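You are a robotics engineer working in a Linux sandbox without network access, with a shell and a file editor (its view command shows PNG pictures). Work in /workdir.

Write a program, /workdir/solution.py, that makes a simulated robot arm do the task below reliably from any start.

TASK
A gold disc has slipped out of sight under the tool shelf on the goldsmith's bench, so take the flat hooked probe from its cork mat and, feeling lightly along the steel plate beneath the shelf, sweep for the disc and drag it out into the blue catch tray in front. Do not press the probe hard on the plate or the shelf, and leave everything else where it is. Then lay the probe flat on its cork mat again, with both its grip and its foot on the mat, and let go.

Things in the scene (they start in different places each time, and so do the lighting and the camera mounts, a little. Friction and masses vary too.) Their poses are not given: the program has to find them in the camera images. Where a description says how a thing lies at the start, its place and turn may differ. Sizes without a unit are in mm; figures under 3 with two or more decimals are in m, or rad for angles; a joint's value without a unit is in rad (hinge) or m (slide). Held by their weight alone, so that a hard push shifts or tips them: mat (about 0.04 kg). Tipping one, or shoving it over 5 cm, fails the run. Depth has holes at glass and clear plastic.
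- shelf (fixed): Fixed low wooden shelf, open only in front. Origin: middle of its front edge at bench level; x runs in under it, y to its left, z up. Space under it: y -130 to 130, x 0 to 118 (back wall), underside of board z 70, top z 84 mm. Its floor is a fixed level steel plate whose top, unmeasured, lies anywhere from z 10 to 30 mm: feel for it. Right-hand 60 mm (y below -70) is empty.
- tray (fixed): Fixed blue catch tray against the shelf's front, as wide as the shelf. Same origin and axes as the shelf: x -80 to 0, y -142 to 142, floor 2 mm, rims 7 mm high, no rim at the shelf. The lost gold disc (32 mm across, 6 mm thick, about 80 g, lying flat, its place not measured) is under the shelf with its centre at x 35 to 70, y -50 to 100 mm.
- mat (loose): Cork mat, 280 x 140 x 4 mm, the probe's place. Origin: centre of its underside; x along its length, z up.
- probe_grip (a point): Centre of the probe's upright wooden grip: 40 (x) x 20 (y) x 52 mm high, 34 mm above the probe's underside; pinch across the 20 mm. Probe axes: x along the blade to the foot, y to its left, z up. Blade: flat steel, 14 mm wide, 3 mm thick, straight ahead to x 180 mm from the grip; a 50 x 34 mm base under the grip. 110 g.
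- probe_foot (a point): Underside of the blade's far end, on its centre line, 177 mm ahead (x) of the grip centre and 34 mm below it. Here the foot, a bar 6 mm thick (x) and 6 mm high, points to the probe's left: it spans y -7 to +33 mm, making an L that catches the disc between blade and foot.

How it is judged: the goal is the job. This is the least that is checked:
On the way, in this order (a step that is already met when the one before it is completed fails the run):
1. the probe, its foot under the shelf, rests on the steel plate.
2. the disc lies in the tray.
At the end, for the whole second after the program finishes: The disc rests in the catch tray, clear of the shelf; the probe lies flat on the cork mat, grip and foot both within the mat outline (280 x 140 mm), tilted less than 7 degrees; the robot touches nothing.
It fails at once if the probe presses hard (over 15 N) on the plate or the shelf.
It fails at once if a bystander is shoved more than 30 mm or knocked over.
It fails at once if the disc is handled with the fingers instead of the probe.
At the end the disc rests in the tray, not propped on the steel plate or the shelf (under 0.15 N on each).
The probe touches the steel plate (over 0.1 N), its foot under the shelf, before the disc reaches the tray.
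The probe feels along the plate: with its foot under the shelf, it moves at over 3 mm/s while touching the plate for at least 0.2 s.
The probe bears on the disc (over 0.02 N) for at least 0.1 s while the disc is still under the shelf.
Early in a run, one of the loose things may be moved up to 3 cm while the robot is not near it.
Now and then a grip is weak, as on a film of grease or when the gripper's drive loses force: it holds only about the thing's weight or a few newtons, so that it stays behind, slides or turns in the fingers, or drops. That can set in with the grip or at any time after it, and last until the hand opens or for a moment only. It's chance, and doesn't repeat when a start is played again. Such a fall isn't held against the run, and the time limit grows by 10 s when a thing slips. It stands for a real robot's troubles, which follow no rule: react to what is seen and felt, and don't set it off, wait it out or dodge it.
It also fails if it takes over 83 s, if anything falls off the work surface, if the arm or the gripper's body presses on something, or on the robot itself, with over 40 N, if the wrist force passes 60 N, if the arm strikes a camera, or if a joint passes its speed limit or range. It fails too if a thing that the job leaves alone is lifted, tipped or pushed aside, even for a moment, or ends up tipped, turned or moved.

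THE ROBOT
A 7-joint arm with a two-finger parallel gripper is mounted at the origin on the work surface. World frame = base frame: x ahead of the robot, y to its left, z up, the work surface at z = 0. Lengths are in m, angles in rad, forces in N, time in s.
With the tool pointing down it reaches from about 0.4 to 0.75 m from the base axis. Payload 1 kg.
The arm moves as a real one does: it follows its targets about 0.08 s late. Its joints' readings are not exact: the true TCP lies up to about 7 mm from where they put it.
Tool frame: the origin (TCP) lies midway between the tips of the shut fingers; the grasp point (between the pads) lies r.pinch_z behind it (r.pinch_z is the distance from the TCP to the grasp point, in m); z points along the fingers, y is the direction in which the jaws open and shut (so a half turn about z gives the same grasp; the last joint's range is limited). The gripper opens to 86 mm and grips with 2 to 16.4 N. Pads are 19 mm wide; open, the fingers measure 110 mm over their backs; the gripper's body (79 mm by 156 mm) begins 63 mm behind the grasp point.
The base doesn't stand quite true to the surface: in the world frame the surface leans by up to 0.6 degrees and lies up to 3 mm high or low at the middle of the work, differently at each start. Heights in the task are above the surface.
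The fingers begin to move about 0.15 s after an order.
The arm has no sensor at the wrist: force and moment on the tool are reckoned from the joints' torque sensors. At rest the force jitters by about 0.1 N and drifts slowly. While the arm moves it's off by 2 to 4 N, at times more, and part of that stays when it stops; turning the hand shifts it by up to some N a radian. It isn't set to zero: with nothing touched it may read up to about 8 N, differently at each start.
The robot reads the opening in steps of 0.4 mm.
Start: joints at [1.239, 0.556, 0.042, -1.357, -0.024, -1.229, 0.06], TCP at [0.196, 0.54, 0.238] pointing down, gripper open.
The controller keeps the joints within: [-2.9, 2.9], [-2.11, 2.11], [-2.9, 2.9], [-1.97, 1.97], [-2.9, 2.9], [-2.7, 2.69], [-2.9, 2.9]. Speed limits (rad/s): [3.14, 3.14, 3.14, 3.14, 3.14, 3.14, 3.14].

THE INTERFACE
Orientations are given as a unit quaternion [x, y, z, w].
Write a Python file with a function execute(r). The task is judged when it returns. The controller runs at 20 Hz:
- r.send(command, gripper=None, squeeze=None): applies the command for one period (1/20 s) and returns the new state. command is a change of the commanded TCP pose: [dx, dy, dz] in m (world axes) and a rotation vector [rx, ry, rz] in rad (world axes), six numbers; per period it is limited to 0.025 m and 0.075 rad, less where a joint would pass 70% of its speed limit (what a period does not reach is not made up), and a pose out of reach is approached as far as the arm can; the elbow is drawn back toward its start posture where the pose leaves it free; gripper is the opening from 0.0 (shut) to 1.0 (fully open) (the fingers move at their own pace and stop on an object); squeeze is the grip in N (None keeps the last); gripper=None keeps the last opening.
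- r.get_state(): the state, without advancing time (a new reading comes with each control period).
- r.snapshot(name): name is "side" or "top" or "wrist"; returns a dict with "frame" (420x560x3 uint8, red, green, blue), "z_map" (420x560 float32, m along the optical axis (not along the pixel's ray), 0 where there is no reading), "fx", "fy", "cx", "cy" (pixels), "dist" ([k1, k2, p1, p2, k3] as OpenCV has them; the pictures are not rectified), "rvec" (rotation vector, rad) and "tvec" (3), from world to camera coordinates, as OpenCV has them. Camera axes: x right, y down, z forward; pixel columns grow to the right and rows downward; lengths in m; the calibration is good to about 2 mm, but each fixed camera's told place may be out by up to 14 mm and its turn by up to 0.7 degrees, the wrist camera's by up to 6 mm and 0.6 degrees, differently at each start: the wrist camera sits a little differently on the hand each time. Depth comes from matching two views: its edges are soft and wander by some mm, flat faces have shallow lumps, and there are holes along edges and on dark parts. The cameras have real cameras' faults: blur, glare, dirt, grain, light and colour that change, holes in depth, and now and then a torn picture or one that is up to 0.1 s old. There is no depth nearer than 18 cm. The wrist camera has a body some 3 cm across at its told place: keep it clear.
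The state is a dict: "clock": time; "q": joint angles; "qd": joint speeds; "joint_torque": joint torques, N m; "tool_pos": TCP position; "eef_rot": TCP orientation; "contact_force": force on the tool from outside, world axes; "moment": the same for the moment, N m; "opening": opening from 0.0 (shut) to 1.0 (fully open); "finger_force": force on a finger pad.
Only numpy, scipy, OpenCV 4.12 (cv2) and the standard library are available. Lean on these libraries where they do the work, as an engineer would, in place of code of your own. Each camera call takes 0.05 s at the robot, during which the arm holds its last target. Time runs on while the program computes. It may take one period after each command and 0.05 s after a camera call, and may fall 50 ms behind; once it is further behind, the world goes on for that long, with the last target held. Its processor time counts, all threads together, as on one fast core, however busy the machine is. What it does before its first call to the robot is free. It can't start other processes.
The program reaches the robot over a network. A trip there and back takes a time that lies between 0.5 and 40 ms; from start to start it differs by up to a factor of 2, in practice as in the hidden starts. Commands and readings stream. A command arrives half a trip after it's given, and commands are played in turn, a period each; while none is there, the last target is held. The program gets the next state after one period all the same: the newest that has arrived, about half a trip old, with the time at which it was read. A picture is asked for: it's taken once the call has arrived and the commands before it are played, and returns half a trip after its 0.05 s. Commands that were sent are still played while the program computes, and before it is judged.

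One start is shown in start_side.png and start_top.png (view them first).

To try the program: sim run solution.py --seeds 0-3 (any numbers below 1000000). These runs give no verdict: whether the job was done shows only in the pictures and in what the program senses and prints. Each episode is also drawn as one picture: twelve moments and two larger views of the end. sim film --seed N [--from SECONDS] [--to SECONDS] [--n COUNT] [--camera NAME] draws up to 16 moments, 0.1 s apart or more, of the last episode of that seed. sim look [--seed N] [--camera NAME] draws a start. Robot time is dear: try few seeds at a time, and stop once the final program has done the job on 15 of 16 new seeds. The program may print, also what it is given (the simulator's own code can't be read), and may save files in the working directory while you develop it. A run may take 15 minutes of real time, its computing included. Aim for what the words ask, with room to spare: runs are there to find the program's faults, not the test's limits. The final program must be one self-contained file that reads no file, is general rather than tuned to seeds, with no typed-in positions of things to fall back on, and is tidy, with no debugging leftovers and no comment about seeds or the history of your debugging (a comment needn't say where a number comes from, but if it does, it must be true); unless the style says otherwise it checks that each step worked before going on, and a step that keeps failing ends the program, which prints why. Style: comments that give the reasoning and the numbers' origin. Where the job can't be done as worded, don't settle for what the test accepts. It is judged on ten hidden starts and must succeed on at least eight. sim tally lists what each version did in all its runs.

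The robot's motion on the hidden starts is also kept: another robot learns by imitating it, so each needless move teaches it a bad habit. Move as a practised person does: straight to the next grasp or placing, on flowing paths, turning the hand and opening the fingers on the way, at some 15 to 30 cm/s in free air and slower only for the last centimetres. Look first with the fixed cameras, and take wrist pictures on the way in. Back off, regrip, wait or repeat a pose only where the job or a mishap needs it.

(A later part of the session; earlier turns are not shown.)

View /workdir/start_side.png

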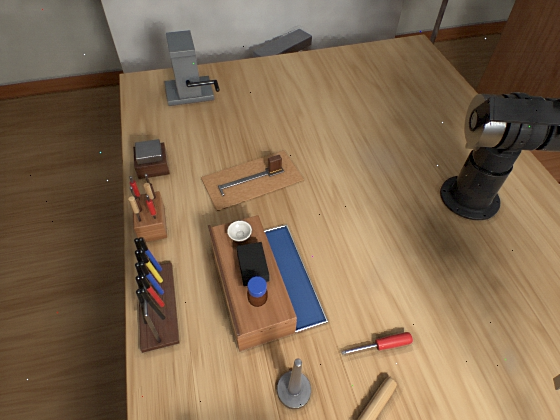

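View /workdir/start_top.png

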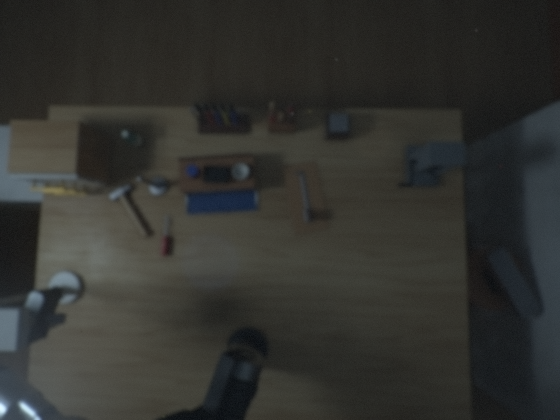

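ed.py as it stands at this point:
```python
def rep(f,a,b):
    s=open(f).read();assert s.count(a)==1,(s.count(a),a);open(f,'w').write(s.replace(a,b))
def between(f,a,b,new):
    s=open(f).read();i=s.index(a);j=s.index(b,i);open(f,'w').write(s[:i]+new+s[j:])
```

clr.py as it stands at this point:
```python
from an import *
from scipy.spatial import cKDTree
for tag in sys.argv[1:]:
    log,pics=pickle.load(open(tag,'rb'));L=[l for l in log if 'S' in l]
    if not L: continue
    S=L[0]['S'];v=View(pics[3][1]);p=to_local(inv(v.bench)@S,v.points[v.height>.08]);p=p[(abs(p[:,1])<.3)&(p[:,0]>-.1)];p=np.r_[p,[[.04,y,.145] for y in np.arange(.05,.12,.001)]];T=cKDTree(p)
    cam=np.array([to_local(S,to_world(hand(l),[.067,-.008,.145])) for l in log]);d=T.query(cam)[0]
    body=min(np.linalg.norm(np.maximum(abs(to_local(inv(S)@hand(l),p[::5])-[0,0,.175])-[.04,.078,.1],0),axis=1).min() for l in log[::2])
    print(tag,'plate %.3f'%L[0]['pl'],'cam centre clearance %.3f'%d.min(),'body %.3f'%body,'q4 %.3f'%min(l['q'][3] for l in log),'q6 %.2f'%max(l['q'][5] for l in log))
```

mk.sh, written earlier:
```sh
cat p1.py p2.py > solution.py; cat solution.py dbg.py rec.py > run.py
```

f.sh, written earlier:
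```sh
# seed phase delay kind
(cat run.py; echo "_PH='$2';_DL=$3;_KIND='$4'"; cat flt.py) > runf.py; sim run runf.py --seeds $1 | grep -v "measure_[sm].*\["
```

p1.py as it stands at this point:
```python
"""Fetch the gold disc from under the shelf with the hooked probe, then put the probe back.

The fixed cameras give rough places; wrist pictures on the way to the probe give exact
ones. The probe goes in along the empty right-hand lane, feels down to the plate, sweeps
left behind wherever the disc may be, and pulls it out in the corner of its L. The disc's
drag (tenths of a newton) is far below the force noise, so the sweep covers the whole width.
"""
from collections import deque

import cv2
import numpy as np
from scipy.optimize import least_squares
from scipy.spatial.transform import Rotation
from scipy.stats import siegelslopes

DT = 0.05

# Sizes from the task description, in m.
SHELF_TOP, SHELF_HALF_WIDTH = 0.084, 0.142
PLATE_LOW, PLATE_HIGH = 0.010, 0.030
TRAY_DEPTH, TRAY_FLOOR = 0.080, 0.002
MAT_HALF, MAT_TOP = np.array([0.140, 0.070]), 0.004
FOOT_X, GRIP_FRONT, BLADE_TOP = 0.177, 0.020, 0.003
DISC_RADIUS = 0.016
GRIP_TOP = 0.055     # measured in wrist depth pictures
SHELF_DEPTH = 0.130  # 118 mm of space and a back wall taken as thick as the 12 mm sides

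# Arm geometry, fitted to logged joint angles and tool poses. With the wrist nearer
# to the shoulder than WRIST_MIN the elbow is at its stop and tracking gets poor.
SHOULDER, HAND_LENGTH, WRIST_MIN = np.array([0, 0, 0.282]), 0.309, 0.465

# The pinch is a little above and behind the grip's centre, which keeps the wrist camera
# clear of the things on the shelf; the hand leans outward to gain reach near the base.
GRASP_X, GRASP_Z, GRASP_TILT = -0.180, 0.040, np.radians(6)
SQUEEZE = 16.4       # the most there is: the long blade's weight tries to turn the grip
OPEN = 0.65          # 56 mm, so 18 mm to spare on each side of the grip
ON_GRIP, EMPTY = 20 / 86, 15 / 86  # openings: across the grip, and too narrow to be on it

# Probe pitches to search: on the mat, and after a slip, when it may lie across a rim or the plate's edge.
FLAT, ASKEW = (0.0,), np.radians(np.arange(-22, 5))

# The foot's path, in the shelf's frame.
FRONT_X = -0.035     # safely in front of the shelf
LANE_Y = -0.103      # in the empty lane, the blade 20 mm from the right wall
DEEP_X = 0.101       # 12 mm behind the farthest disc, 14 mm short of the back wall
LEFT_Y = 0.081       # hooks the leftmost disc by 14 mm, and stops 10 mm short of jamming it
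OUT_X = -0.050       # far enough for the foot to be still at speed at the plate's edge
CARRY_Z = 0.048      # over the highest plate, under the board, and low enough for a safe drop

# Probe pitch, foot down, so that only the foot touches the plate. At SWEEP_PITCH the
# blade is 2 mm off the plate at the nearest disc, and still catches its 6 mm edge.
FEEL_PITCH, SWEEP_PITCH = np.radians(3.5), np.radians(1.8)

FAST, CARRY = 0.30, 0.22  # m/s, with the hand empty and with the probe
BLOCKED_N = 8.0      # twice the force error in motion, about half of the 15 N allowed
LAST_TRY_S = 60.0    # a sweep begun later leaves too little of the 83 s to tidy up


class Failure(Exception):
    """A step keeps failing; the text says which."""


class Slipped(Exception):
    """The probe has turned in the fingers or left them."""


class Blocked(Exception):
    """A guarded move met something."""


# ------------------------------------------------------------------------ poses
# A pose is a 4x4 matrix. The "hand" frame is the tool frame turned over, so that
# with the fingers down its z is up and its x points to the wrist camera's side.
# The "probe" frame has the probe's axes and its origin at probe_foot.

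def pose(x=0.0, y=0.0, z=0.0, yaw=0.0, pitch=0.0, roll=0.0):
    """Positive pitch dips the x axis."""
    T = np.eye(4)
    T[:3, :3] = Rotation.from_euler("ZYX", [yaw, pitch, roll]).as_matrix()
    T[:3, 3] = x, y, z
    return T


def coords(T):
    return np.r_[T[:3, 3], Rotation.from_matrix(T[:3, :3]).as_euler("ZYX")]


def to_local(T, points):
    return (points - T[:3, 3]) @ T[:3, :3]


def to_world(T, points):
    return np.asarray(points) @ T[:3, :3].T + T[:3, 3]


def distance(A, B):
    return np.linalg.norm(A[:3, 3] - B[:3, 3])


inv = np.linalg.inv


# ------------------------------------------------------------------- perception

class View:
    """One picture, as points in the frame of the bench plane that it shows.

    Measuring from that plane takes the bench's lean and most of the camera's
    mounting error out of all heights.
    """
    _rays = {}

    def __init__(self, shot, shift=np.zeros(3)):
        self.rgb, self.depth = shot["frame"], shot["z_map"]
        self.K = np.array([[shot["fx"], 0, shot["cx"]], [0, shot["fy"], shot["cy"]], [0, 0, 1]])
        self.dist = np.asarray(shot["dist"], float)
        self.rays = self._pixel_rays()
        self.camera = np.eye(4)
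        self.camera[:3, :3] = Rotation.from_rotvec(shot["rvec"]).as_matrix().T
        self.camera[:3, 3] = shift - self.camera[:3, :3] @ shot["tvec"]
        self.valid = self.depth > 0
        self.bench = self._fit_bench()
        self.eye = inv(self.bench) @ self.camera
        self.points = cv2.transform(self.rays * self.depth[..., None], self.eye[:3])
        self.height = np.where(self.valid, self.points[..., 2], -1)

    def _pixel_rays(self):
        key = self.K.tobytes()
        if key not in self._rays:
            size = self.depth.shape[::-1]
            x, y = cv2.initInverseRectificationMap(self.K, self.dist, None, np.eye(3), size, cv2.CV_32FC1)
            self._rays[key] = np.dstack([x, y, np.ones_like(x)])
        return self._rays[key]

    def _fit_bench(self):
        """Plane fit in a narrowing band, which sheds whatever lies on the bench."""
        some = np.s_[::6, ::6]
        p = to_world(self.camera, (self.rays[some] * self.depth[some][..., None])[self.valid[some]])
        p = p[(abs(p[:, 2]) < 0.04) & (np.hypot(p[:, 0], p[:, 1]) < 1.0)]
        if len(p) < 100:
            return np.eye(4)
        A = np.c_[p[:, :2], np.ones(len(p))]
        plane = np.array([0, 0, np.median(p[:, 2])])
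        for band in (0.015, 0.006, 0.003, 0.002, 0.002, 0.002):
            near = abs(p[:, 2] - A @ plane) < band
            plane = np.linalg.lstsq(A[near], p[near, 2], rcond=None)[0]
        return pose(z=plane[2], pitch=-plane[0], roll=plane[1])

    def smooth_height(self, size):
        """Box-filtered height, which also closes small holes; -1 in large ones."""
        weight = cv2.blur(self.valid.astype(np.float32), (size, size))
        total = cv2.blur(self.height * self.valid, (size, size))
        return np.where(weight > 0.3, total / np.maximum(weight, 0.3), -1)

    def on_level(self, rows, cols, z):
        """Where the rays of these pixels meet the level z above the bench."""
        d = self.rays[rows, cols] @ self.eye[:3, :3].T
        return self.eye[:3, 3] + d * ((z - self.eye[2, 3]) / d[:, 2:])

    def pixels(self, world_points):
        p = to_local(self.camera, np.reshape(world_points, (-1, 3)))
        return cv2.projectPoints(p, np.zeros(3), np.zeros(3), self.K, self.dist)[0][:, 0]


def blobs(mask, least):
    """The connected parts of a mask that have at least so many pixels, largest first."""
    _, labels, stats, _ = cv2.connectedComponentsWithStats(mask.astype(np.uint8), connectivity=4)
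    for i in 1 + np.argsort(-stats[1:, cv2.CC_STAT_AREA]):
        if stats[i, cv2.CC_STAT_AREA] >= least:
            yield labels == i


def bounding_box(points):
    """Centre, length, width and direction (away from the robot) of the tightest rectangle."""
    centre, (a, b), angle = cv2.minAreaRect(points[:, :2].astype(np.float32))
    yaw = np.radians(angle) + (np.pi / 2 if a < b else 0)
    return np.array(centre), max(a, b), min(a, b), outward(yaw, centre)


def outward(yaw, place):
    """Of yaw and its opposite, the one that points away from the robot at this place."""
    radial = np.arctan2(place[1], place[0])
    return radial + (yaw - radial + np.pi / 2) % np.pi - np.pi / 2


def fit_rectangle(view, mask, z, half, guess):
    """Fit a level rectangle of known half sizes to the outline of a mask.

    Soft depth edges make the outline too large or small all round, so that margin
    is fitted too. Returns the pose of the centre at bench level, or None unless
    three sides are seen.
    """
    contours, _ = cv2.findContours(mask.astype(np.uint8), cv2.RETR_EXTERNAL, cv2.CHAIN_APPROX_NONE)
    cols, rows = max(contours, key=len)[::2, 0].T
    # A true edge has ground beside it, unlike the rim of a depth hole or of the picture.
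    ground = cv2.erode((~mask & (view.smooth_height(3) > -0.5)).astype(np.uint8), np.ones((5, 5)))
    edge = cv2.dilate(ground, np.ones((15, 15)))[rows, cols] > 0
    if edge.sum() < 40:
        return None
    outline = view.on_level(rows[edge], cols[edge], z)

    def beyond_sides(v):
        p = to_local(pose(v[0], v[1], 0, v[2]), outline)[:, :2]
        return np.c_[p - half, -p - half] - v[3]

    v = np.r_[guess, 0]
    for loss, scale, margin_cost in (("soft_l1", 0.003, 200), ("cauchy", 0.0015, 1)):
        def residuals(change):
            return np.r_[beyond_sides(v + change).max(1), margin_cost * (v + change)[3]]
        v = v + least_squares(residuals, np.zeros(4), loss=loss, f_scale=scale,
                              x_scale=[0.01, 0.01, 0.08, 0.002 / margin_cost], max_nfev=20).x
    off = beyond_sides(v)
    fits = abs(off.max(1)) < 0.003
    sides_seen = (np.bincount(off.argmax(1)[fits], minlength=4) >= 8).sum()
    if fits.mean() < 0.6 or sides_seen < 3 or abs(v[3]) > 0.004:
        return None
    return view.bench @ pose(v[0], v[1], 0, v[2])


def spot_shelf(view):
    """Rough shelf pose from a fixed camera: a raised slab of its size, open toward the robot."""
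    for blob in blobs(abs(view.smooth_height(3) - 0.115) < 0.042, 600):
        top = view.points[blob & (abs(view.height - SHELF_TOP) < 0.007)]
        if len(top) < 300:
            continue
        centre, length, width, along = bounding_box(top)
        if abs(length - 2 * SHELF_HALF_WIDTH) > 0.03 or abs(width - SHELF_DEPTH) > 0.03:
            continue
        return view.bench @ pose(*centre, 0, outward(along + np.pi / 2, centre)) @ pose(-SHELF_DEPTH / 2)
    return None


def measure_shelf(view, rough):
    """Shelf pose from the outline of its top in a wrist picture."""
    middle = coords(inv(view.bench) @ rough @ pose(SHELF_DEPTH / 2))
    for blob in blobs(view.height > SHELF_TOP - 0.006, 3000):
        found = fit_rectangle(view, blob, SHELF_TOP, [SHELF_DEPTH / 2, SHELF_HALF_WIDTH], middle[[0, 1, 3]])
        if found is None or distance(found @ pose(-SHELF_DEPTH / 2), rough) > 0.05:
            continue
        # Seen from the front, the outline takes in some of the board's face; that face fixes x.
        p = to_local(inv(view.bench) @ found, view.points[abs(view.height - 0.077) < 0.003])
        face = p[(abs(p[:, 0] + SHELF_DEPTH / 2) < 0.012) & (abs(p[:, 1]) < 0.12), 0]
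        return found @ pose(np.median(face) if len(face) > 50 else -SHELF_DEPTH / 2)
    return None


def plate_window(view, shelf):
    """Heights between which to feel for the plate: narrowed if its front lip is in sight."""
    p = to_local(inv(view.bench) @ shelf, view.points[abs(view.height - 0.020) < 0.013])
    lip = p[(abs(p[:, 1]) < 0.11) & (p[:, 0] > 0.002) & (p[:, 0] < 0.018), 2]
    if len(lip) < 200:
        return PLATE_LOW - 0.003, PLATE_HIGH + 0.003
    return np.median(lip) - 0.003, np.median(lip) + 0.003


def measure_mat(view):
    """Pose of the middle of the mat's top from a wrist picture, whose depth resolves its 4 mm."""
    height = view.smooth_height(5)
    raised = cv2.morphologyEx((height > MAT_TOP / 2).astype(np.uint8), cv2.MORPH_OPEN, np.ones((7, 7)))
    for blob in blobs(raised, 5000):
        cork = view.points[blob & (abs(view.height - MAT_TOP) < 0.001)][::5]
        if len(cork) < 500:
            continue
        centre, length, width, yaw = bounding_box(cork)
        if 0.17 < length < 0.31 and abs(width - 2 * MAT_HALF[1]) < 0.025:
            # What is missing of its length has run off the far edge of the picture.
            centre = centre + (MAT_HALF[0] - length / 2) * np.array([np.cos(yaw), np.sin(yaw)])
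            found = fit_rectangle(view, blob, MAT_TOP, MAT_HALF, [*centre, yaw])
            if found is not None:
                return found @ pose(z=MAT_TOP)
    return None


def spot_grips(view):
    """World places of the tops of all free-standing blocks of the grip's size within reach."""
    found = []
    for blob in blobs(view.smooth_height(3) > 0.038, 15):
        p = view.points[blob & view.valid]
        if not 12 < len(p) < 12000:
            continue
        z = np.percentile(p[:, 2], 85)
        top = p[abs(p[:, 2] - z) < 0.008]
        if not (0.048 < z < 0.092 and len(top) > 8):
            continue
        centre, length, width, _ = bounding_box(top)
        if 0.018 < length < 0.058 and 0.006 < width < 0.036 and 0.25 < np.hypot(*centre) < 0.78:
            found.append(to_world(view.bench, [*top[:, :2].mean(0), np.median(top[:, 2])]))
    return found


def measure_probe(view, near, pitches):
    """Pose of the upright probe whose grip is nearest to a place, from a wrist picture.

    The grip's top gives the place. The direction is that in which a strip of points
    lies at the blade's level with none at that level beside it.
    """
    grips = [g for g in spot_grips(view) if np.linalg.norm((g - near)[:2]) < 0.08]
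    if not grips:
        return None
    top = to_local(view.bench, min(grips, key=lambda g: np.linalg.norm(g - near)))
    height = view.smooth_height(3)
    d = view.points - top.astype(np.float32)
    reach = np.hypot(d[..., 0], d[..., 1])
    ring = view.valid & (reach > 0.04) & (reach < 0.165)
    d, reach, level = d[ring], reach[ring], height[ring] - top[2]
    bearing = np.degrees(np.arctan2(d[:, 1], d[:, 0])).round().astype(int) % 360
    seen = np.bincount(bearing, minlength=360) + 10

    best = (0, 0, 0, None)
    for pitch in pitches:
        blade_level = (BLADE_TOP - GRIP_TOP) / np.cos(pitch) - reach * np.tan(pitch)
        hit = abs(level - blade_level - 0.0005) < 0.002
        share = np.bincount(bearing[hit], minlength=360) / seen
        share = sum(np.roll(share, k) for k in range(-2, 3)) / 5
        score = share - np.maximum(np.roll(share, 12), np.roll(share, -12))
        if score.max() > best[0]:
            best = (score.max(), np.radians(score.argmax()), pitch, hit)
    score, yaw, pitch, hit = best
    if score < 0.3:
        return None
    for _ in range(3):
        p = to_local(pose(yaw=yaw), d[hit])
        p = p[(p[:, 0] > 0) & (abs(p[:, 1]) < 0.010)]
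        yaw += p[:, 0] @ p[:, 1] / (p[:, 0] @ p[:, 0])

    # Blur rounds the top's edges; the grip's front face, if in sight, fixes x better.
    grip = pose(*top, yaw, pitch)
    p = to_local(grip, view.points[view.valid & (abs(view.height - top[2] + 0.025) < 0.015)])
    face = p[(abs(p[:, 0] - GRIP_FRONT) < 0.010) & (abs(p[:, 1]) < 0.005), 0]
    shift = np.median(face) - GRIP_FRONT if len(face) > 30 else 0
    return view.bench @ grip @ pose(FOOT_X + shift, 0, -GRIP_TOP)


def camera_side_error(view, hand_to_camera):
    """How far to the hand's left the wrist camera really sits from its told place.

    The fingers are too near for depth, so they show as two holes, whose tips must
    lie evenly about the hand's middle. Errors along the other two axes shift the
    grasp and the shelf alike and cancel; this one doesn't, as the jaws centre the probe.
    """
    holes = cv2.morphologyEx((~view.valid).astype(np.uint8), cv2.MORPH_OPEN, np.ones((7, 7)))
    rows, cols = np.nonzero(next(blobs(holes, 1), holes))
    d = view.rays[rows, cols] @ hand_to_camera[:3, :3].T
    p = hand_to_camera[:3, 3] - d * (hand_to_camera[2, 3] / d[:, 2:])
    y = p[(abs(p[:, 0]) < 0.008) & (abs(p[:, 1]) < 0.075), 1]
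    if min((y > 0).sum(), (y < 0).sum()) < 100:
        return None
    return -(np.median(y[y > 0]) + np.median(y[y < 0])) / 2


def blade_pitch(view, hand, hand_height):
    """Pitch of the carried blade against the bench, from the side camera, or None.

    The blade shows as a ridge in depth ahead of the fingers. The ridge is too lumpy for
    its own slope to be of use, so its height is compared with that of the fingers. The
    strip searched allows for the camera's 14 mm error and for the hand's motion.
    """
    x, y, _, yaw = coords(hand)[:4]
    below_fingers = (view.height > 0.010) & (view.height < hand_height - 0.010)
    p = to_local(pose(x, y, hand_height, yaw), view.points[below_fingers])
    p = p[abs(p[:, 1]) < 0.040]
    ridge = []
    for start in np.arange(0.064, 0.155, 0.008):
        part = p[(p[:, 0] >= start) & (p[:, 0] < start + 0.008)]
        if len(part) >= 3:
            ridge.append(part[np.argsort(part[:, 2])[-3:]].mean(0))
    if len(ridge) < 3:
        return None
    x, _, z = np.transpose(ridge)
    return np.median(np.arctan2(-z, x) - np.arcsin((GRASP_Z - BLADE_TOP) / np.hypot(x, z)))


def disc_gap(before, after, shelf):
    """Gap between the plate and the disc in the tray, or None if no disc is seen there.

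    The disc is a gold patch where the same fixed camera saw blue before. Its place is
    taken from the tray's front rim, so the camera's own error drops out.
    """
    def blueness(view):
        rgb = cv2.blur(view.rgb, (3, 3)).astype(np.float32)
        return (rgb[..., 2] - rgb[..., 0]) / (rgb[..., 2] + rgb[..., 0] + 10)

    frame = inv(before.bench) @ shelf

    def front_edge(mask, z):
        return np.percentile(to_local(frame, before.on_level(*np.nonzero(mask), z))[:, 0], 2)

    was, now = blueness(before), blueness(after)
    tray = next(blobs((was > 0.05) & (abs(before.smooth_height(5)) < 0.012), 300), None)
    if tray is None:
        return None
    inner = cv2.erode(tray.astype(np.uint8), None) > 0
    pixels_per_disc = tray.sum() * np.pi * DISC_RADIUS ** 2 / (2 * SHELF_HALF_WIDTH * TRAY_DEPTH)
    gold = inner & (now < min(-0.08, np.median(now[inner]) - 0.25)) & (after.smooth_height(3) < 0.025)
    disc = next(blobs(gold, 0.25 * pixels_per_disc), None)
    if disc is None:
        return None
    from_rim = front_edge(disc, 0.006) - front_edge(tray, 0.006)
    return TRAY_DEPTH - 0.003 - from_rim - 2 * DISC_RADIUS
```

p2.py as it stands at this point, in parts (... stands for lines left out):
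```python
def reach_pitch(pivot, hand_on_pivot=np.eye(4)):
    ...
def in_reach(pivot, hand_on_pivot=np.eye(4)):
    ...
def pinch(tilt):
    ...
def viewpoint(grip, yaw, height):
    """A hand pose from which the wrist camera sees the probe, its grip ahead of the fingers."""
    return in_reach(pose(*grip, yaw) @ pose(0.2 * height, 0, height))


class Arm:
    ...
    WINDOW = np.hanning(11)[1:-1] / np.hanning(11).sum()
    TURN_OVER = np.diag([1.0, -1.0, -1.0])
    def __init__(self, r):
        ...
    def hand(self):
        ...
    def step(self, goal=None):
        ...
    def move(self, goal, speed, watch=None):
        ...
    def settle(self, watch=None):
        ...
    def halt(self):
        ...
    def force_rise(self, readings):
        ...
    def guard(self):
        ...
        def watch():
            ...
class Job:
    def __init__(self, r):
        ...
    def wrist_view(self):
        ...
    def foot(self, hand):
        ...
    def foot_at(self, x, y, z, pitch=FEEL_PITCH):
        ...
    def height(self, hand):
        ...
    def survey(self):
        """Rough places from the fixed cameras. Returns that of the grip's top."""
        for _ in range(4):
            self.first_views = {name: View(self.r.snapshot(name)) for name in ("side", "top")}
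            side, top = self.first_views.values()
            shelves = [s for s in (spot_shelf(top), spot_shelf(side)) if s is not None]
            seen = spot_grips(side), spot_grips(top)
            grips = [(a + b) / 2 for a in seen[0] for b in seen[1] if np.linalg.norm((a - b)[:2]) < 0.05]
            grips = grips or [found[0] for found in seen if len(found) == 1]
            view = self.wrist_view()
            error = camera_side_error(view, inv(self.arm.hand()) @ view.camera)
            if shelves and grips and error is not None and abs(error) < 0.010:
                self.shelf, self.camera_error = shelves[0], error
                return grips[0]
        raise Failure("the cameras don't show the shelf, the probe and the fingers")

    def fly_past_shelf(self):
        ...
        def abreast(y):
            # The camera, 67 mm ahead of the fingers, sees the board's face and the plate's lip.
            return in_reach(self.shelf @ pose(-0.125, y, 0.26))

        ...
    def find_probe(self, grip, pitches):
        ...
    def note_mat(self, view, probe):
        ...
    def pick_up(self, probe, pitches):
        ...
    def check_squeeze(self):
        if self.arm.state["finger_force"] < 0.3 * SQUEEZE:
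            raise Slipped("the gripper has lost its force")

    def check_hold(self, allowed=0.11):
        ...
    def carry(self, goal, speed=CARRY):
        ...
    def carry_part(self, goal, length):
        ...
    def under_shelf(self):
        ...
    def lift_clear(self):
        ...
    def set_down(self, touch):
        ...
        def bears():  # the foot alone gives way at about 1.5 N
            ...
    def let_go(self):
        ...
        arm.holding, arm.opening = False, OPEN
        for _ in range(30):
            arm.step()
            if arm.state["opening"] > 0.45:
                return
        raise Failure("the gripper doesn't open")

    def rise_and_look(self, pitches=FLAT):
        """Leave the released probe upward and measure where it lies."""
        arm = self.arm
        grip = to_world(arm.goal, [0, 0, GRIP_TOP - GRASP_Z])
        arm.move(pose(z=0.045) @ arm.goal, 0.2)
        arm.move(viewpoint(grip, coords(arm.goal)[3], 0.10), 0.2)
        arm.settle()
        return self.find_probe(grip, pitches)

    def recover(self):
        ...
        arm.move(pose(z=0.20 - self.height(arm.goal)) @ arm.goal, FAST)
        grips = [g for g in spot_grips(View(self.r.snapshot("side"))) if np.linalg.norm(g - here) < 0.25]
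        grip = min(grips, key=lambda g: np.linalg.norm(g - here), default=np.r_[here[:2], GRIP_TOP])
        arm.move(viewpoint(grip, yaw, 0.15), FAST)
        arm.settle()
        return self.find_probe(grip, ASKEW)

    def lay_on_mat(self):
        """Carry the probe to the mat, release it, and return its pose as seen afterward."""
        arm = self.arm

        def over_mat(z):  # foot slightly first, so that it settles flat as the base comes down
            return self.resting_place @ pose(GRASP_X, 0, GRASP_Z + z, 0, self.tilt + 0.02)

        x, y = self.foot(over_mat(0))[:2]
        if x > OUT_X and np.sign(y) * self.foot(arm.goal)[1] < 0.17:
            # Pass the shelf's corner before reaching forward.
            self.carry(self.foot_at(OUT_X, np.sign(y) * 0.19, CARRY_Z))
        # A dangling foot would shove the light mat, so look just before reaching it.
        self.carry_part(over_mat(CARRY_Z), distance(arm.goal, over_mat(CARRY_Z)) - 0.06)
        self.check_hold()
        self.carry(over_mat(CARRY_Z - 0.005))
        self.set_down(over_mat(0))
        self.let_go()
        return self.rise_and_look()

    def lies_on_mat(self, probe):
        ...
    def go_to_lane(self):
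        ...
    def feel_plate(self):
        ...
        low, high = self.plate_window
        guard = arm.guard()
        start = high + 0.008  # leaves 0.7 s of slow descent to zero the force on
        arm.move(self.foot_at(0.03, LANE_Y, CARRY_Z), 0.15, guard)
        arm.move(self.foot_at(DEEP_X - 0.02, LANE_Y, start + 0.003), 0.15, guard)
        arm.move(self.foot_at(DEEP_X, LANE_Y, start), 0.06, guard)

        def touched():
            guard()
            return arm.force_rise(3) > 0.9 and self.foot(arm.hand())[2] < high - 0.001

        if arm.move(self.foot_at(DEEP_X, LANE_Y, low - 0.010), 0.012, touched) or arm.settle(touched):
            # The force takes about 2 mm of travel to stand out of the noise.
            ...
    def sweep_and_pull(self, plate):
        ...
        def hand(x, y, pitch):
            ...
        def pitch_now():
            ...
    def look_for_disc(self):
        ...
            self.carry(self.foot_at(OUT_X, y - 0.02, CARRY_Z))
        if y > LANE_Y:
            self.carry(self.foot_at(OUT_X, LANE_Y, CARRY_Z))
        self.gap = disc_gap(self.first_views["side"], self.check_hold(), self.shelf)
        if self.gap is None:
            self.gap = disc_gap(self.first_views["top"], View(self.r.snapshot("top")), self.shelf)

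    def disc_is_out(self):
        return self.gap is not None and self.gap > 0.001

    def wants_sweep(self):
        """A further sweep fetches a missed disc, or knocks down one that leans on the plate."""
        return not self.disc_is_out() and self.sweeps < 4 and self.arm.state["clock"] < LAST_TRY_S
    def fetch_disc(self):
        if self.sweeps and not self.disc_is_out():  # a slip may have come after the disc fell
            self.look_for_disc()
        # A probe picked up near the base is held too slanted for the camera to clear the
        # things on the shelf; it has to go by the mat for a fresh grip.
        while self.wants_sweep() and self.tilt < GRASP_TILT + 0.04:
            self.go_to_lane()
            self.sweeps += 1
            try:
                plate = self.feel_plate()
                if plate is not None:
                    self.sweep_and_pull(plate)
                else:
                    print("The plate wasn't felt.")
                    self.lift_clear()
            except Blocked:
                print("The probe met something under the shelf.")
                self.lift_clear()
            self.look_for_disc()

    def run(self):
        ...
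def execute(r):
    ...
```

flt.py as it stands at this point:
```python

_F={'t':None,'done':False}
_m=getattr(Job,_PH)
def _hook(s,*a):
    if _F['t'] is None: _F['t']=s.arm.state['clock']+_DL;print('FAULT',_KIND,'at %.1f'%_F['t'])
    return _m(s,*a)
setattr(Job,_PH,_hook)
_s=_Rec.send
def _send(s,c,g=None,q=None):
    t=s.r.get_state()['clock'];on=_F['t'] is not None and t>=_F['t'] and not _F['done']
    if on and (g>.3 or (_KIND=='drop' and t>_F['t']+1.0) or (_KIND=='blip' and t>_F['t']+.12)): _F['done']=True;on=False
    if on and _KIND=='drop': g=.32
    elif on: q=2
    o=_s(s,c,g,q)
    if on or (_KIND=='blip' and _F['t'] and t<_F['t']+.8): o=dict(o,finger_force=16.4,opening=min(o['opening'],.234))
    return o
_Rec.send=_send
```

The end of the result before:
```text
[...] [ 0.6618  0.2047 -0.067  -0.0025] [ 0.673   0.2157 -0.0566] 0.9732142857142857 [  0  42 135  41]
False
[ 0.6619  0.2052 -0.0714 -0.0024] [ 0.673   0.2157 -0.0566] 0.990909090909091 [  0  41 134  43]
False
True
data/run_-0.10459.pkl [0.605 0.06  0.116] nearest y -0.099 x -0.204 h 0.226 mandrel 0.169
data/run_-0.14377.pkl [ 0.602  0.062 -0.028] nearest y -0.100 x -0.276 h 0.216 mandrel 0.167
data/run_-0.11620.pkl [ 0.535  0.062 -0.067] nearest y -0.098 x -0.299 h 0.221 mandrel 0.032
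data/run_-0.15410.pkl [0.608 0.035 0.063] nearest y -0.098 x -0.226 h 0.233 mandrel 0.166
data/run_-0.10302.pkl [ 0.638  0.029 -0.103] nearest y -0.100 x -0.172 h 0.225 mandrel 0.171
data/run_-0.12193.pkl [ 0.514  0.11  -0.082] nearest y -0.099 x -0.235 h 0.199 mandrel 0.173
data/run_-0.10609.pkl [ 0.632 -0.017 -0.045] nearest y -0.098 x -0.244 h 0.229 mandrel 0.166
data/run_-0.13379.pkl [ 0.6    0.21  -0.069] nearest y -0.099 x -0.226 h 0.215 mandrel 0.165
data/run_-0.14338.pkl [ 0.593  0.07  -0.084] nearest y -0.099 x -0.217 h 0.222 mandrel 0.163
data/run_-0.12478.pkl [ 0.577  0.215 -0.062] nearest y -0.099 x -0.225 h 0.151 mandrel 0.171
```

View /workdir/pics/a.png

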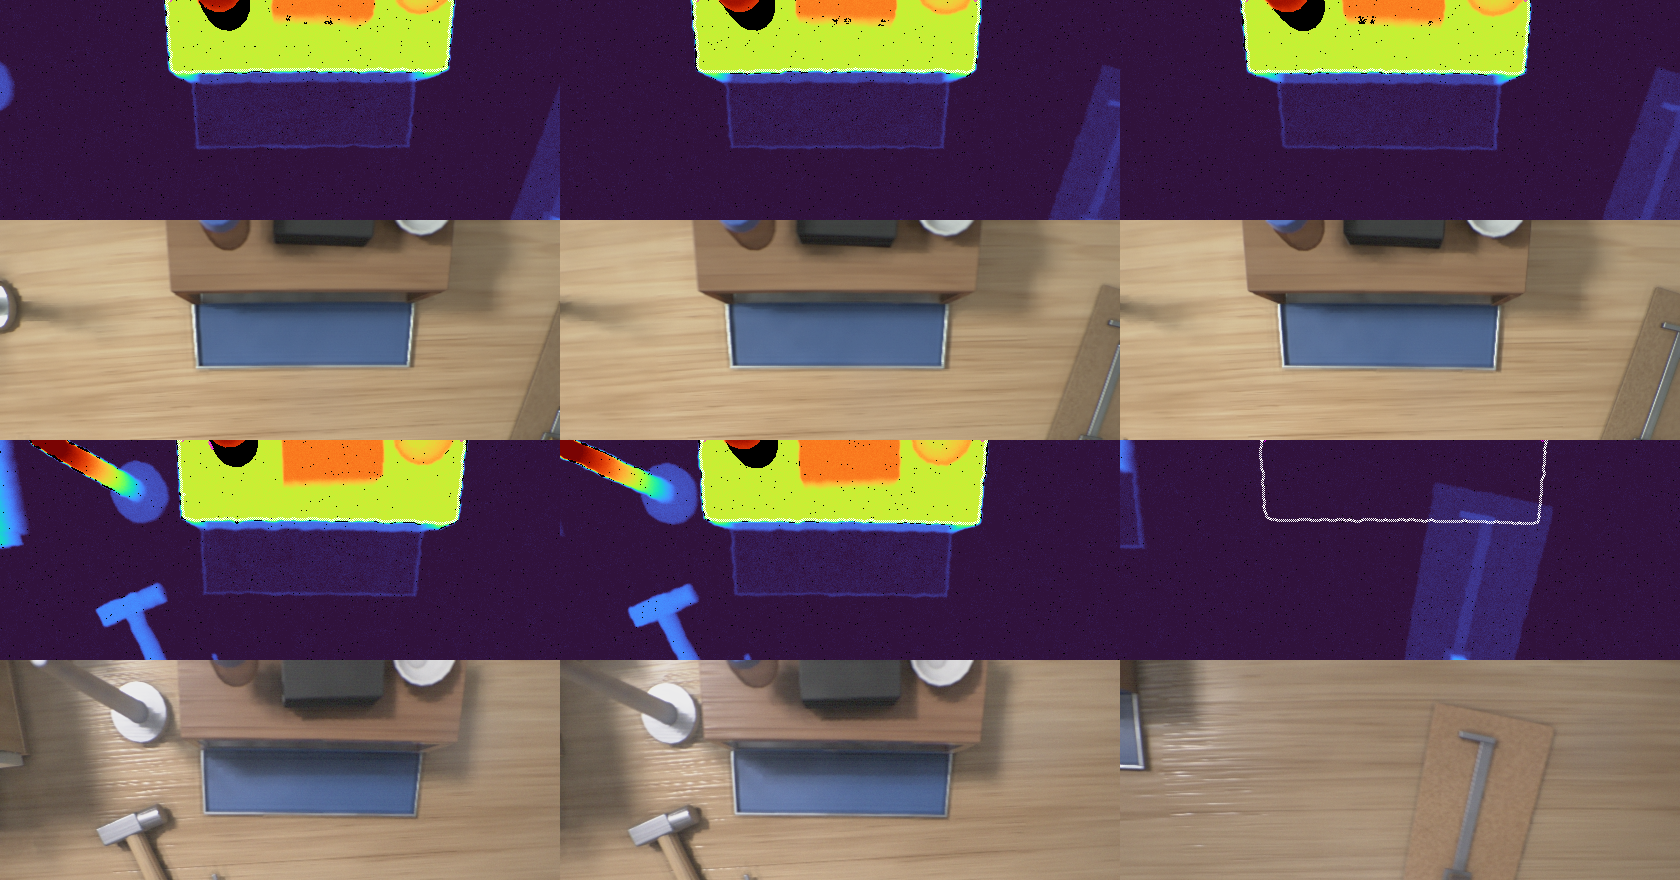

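```bash
cd /workdir; python3 - <<'E'
from ed import *
rep('p1.py',"abs(v[3]) > 0.004","abs(v[3]) > 0.007")
rep('p1.py',"return PLATE_LOW - 0.003, PLATE_HIGH + 0.003","return PLATE_LOW - 0.003, PLATE_HIGH + 0.004")
rep('p1.py',"np.median(lip) + 0.003","np.median(lip) + 0.004")
rep('p1.py',"len(lip) < 200","len(lip) < 100")
rep('p2.py',"pose(0.2 * height, 0, height)","pose(0.01, 0, height)")
rep('p2.py',"< 0.3 * SQUEEZE","< 0.6 * SQUEEZE")
rep('p2.py',"self.shelf, self.camera_error = shelves[0], error","self.shelf = pose(*np.mean([coords(s) for s in shelves], axis=0))\n                self.camera_error = error")
rep('p2.py',"pose(-0.125, y, 0.26)","pose(-0.135, y, 0.26)")
between('p2.py',"    def rise_and_look","    def lay_on_mat",'''    def rise(self):
        """Leave the released probe upward, to where it can be seen. Returns its grip's expected place."""
        arm = self.arm
        grip = to_world(arm.goal, [0, 0, GRIP_TOP - GRASP_Z])
        arm.move(pose(z=0.045) @ arm.goal, 0.2)
        arm.move(viewpoint(grip, coords(arm.goal)[3], 0.10), 0.2)
        arm.settle()
        return grip

    def recover(self):
        """After a slip: put the probe down on the spot, rather than drag it about, and find it again."""
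        arm = self.arm
        arm.halt()
        if arm.state["opening"] > EMPTY and not self.under_shelf():
            self.set_down(in_reach(pose(z=GRASP_Z - self.height(arm.goal)) @ arm.goal))
        self.let_go()
        expected = self.rise()
        # A probe that fell or stayed behind may lie some way back along the path.
        grips = spot_grips(self.wrist_view()) + spot_grips(View(self.r.snapshot("side")))
        grips = [g for g in grips if np.linalg.norm(g - expected) < 0.25]
        grip = min(grips, key=lambda g: np.linalg.norm(g - expected), default=expected)
        if np.linalg.norm((grip - expected)[:2]) > 0.025:
            arm.move(viewpoint(grip, coords(arm.goal)[3], 0.13), CARRY)
            arm.settle()
        return self.find_probe(grip, ASKEW)

''')
rep('p2.py',"return self.rise_and_look()","return self.find_probe(self.rise(), FLAT)")
between('p2.py',"        def touched():","    def disc_is_out",'''        def sunk_to(z):
            guard()
            return self.foot(arm.hand())[2] < z

        bottom = self.foot_at(DEEP_X, LANE_Y, low - 0.012)  # by here even the blade lies on the plate
        arm.move(bottom, 0.012, lambda: sunk_to(high - 0.001))
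        free = np.median(np.array(arm.forces)[:12, 2])

        def touched():  # a quick rise in force, or a slow and larger one
            guard()
            return arm.force_rise(3) > 0.9 or np.array(arm.forces)[-3:, 2].mean() > free + 1.1

        if touched() or arm.move(bottom, 0.012, touched) or arm.settle(touched):
            # The force takes about 2 mm of travel to stand out of the noise.
            return np.clip(self.foot(arm.hand())[2] + 0.002, low, high)
        return None

    def sweep_and_pull(self, plate):
        """Sweep left and pull out, the foot resting on the plate all the way.

        The arm wanders 3 mm in height and the force reading is too rough to steer by.
        But the probe turns between the pads at about 1.5 N on its foot (both measured), so
        the pinch serves as a slip clutch: the hand keeps rolling forward about the pads,
        and the foot bears on the plate with that force and no more.
        """
        arm = self.arm
        guard = arm.guard()

        def leg(x, y, pitch, roll_on, speed):
            self.tilt += roll_on
            arm.move(self.foot_at(x, y, plate, pitch), speed, guard)

        self.tilt += self.foot(arm.goal)[4] - SWEEP_PITCH
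        too_low = plate - self.foot(arm.goal)[2]
        if too_low > 0.002:  # felt late: bring the grip back up, leaving the foot down
            leg(DEEP_X, LANE_Y + 0.005, SWEEP_PITCH, min(too_low / FOOT_X, 0.04), 0.05)
        left = LEFT_Y + 0.003 * min(self.sweeps - 1, 2)  # a missed disc may lie nearer the wall
        # This much roll leaves the camera's centre 3 cm from the things on the shelf.
        leg(DEEP_X, left, SWEEP_PITCH, 0.06, 0.10)
        # The grip rises as it comes back, over any tools that lie in front of the tray.
        leg(DEEP_X - 0.015, left + 0.001, 0.09, 0.03, 0.06)
        leg(0.060, left + 0.002, PULL_PITCH, 0.03, 0.14)
        # Briskly over the edge, so that the disc lands well clear of the plate.
        leg(0.0, left + 0.002, PULL_PITCH, 0.04, 0.27)
        arm.move(self.foot_at(OUT_X, left + 0.002, plate, PULL_PITCH), 0.27)

    def look_for_disc(self):
        """Head for the right-hand lane, which is also the way to the mat, and look in the tray."""
        arm = self.arm
        _, y, z = self.foot(arm.goal)[:3]
        if z < CARRY_Z - 0.005:
            arm.move(self.foot_at(OUT_X, y - 0.02, CARRY_Z, PULL_PITCH), CARRY)
        if y > LANE_Y + 0.005:
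            arm.move(self.foot_at(OUT_X, LANE_Y, CARRY_Z), CARRY)
        self.gap = disc_gap(self.first_views["side"], self.check_hold(), self.shelf)
        if self.gap is None:
            self.gap = disc_gap(self.first_views["top"], View(self.r.snapshot("top")), self.shelf)

''')
rep('p2.py','''                    print("The plate wasn't felt.")
''','''                    print("The plate wasn't felt.")
                    self.tilt += FEEL_PITCH  # the blade has been pressed level in the fingers
''')
rep('p2.py','''        # A probe picked up near the base is held too slanted for the camera to clear the
        # things on the shelf; it has to go by the mat for a fresh grip.''','''        # After a stroke, or a pick-up near the base, the hand leans too far for the camera
        # to clear the things on the shelf; the probe then goes by the mat for a fresh grip.''')
rep('p1.py',"FEEL_PITCH, SWEEP_PITCH = np.radians(3.5), np.radians(1.8)","FEEL_PITCH, SWEEP_PITCH, PULL_PITCH = np.radians([3.5, 1.8, 9.0])")
rep('flt.py',"if on or (","if (on and _KIND!='drop') or (")
rep('flt.py',"t>_F['t']+1.0","t>_F['t']+.6")
E
sh mk.sh; rm data/run_*; sh f.sh 14 sweep_and_pull 2.0 drop; sh f.sh 11 go_to_lane 0.5 drop; sim run run.py --seeds 15-18 | grep -v "measure_.*\["; python3 clr.py data/run_*
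```

```text
seed 14: ran (28.52 s, 0.07 s of it while the program computed)
  peaks (forces smoothed over 0.04 s; joint_speed as a share of its limit): {'wrist_N': 5.04, 'joint_speed': 0.28}
  printed:
    4.3 measure_probe [ 0.5369 -0.3198  0.0002 -0.1972  0.0058  0.0079]
    5.1 measure_probe [ 0.5386 -0.3193  0.0024 -0.1873  0.004   0.0091]
    6.7 blade_pitch dip 0.035
    8.5 blade_pitch dip 0.002
    11.0 plate seen 0.0200 felt 0.021777880750046573 at 0.0198
    FAULT drop at 13.0
    Slip at 13.9 s: the probe has left the fingers.
    16.6 measure_probe [ 0.3588  0.3881 -0.0084  2.5997  0.0518  0.0068]
    16.6 measure_mat None
    19.9 measure_probe [ 0.5448  0.4762  0.0233  1.3857 -0.1239  0.006 ]
    19.9 measure_mat None
    21.8 measure_probe None
    22.3 measure_probe [ 0.5857  0.1338  0.0139 -1.1709 -0.1429 -0.0138]
    22.3 measure_mat None
    25.7 measure_probe None
    26.2 measure_probe None
    Stopped: the wrist pictures of the probe don't agree.
    tag -0.13379
seed 14 drawn, picture: /workdir/pics/film_25_14.png
1 run
seed 11: ran (24.07 s, 0.07 s of it while the program computed)
  peaks (forces smoothed over 0.04 s; joint_speed as a share of its limit): {'wrist_N': 49.49, 'joint_speed': 0.28}
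  printed:
    4.2 measure_probe [ 0.5971 -0.4064 -0.002  -0.2143  0.0068 -0.0036]
    5.0 measure_probe [ 0.5982 -0.4048 -0.0022 -0.2019  0.0081 -0.0033]
    FAULT drop at 6.9
    6.6 blade_pitch dip 0.025
    Slip at 7.1 s: the gripper has lost its force.
    9.8 measure_probe [ 0.5827 -0.2851 -0.0065 -0.3576  0.0063 -0.0063]
    10.5 measure_probe [ 0.5838 -0.2834 -0.0063 -0.3522  0.0078 -0.0074]
    12.2 blade_pitch dip -0.009
    12.6 blade_pitch dip -0.027
    14.9 plate seen 0.0109 felt 0.01443421868234873 at 0.0130
    18.5 blade_pitch dip -0.004
    18.5 disc_gap 0.0325
    19.5 blade_pitch dip 0.031
    22.2 measure_probe [ 0.5886 -0.4187 -0.0027 -0.2439  0.0085 -0.0031]
    Done: the probe is on its mat, the disc in the tray about 32 mm from the plate.
    tag -0.10609
seed 11 drawn, picture: /workdir/pics/film_26_11.png
1 run
seed 15: ran (33.57 s, 0.07 s of it while the program computed)
  peaks (forces smoothed over 0.04 s; joint_speed as a share of its limit): {'wrist_N': 8.34, 'joint_speed': 0.25}
  printed:
    6.5 blade_pitch dip 0.012
    7.9 blade_pitch dip 0.089
    8.1 blade_pitch dip 0.090
    Slip at 8.1 s: the probe has turned in the fingers.
    10.8 measure_mat None
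    14.0 blade_pitch dip 0.018
    18.9 blade_pitch dip 0.097
    20.4 blade_pitch dip 0.083
    20.6 blade_pitch dip 0.068
    24.0 plate seen 0.0247 felt 0.02124845099449158 at 0.0143
    27.7 blade_pitch dip -0.027
    27.7 disc_gap 0.0214
    29.1 blade_pitch dip 0.009
    Done: the probe is on its mat, the disc in the tray about 21 mm from the plate.
    tag -0.11102
seed 16: ran (20.52 s, 0.07 s of it while the program computed)
  peaks (forces smoothed over 0.04 s; joint_speed as a share of its limit): {'wrist_N': 4.56, 'joint_speed': 0.28}
  printed:
    6.8 blade_pitch dip 0.043
    8.6 blade_pitch dip -0.034
    10.9 plate seen 0.0280 felt 0.03152320189028979 at 0.0302
    14.4 blade_pitch dip -0.016
    14.4 disc_gap 0.0187
    16.0 blade_pitch dip 0.023
    Done: the probe is on its mat, the disc in the tray about 19 mm from the plate.
    tag -0.10592
seed 17: ran (18.91 s, 0.17 s of it while the program computed)
  peaks (forces smoothed over 0.04 s; joint_speed as a share of its limit): {'wrist_N': 5.44, 'joint_speed': 0.26}
  printed:
    6.6 blade_pitch dip 0.024
    7.4 blade_pitch dip 0.022
    10.1 plate seen 0.0191 felt 0.018593751221031553 at 0.0166
    13.7 blade_pitch dip 0.027
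    13.7 disc_gap 0.0181
    14.3 blade_pitch dip 0.040
    Done: the probe is on its mat, the disc in the tray about 18 mm from the plate.
    tag -0.10270
seed 18: ran (19.23 s, 0.07 s of it while the program computed)
  peaks (forces smoothed over 0.04 s; joint_speed as a share of its limit): {'wrist_N': 4.82, 'joint_speed': 0.27}
  printed:
    6.3 blade_pitch dip 0.018
    7.5 blade_pitch dip 0.009
    10.0 plate seen 0.0234 felt 0.02455488530886226 at 0.0226
    13.6 blade_pitch dip -0.009
    13.6 disc_gap 0.0211
    14.7 blade_pitch dip 0.020
    Done: the probe is on its mat, the disc in the tray about 21 mm from the plate.
    tag -0.11481
seed 15 drawn, picture: /workdir/pics/film_30_15.png
seed 16 drawn, picture: /workdir/pics/film_30_16.png
seed 17 drawn, picture: /workdir/pics/film_30_17.png
seed 18 drawn, picture: /workdir/pics/film_30_18.png
4 run
data/run_-0.10270.pkl plate 0.019 cam centre clearance 0.042 body 0.040 q4 -1.853 q6 -0.85
data/run_-0.10592.pkl plate 0.028 cam centre clearance 0.051 body 0.051 q4 -1.882 q6 -0.87
data/run_-0.10609.pkl plate 0.011 cam centre clearance 0.036 body 0.037 q4 -1.827 q6 -0.72
data/run_-0.11102.pkl plate 0.025 cam centre clearance 0.039 body 0.041 q4 -1.920 q6 -0.81
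data/run_-0.11481.pkl plate 0.023 cam centre clearance 0.046 body 0.045 q4 -1.904 q6 -0.85
data/run_-0.13379.pkl plate 0.020 cam centre clearance 0.044 body 0.043 q4 -1.910 q6 -0.73
```

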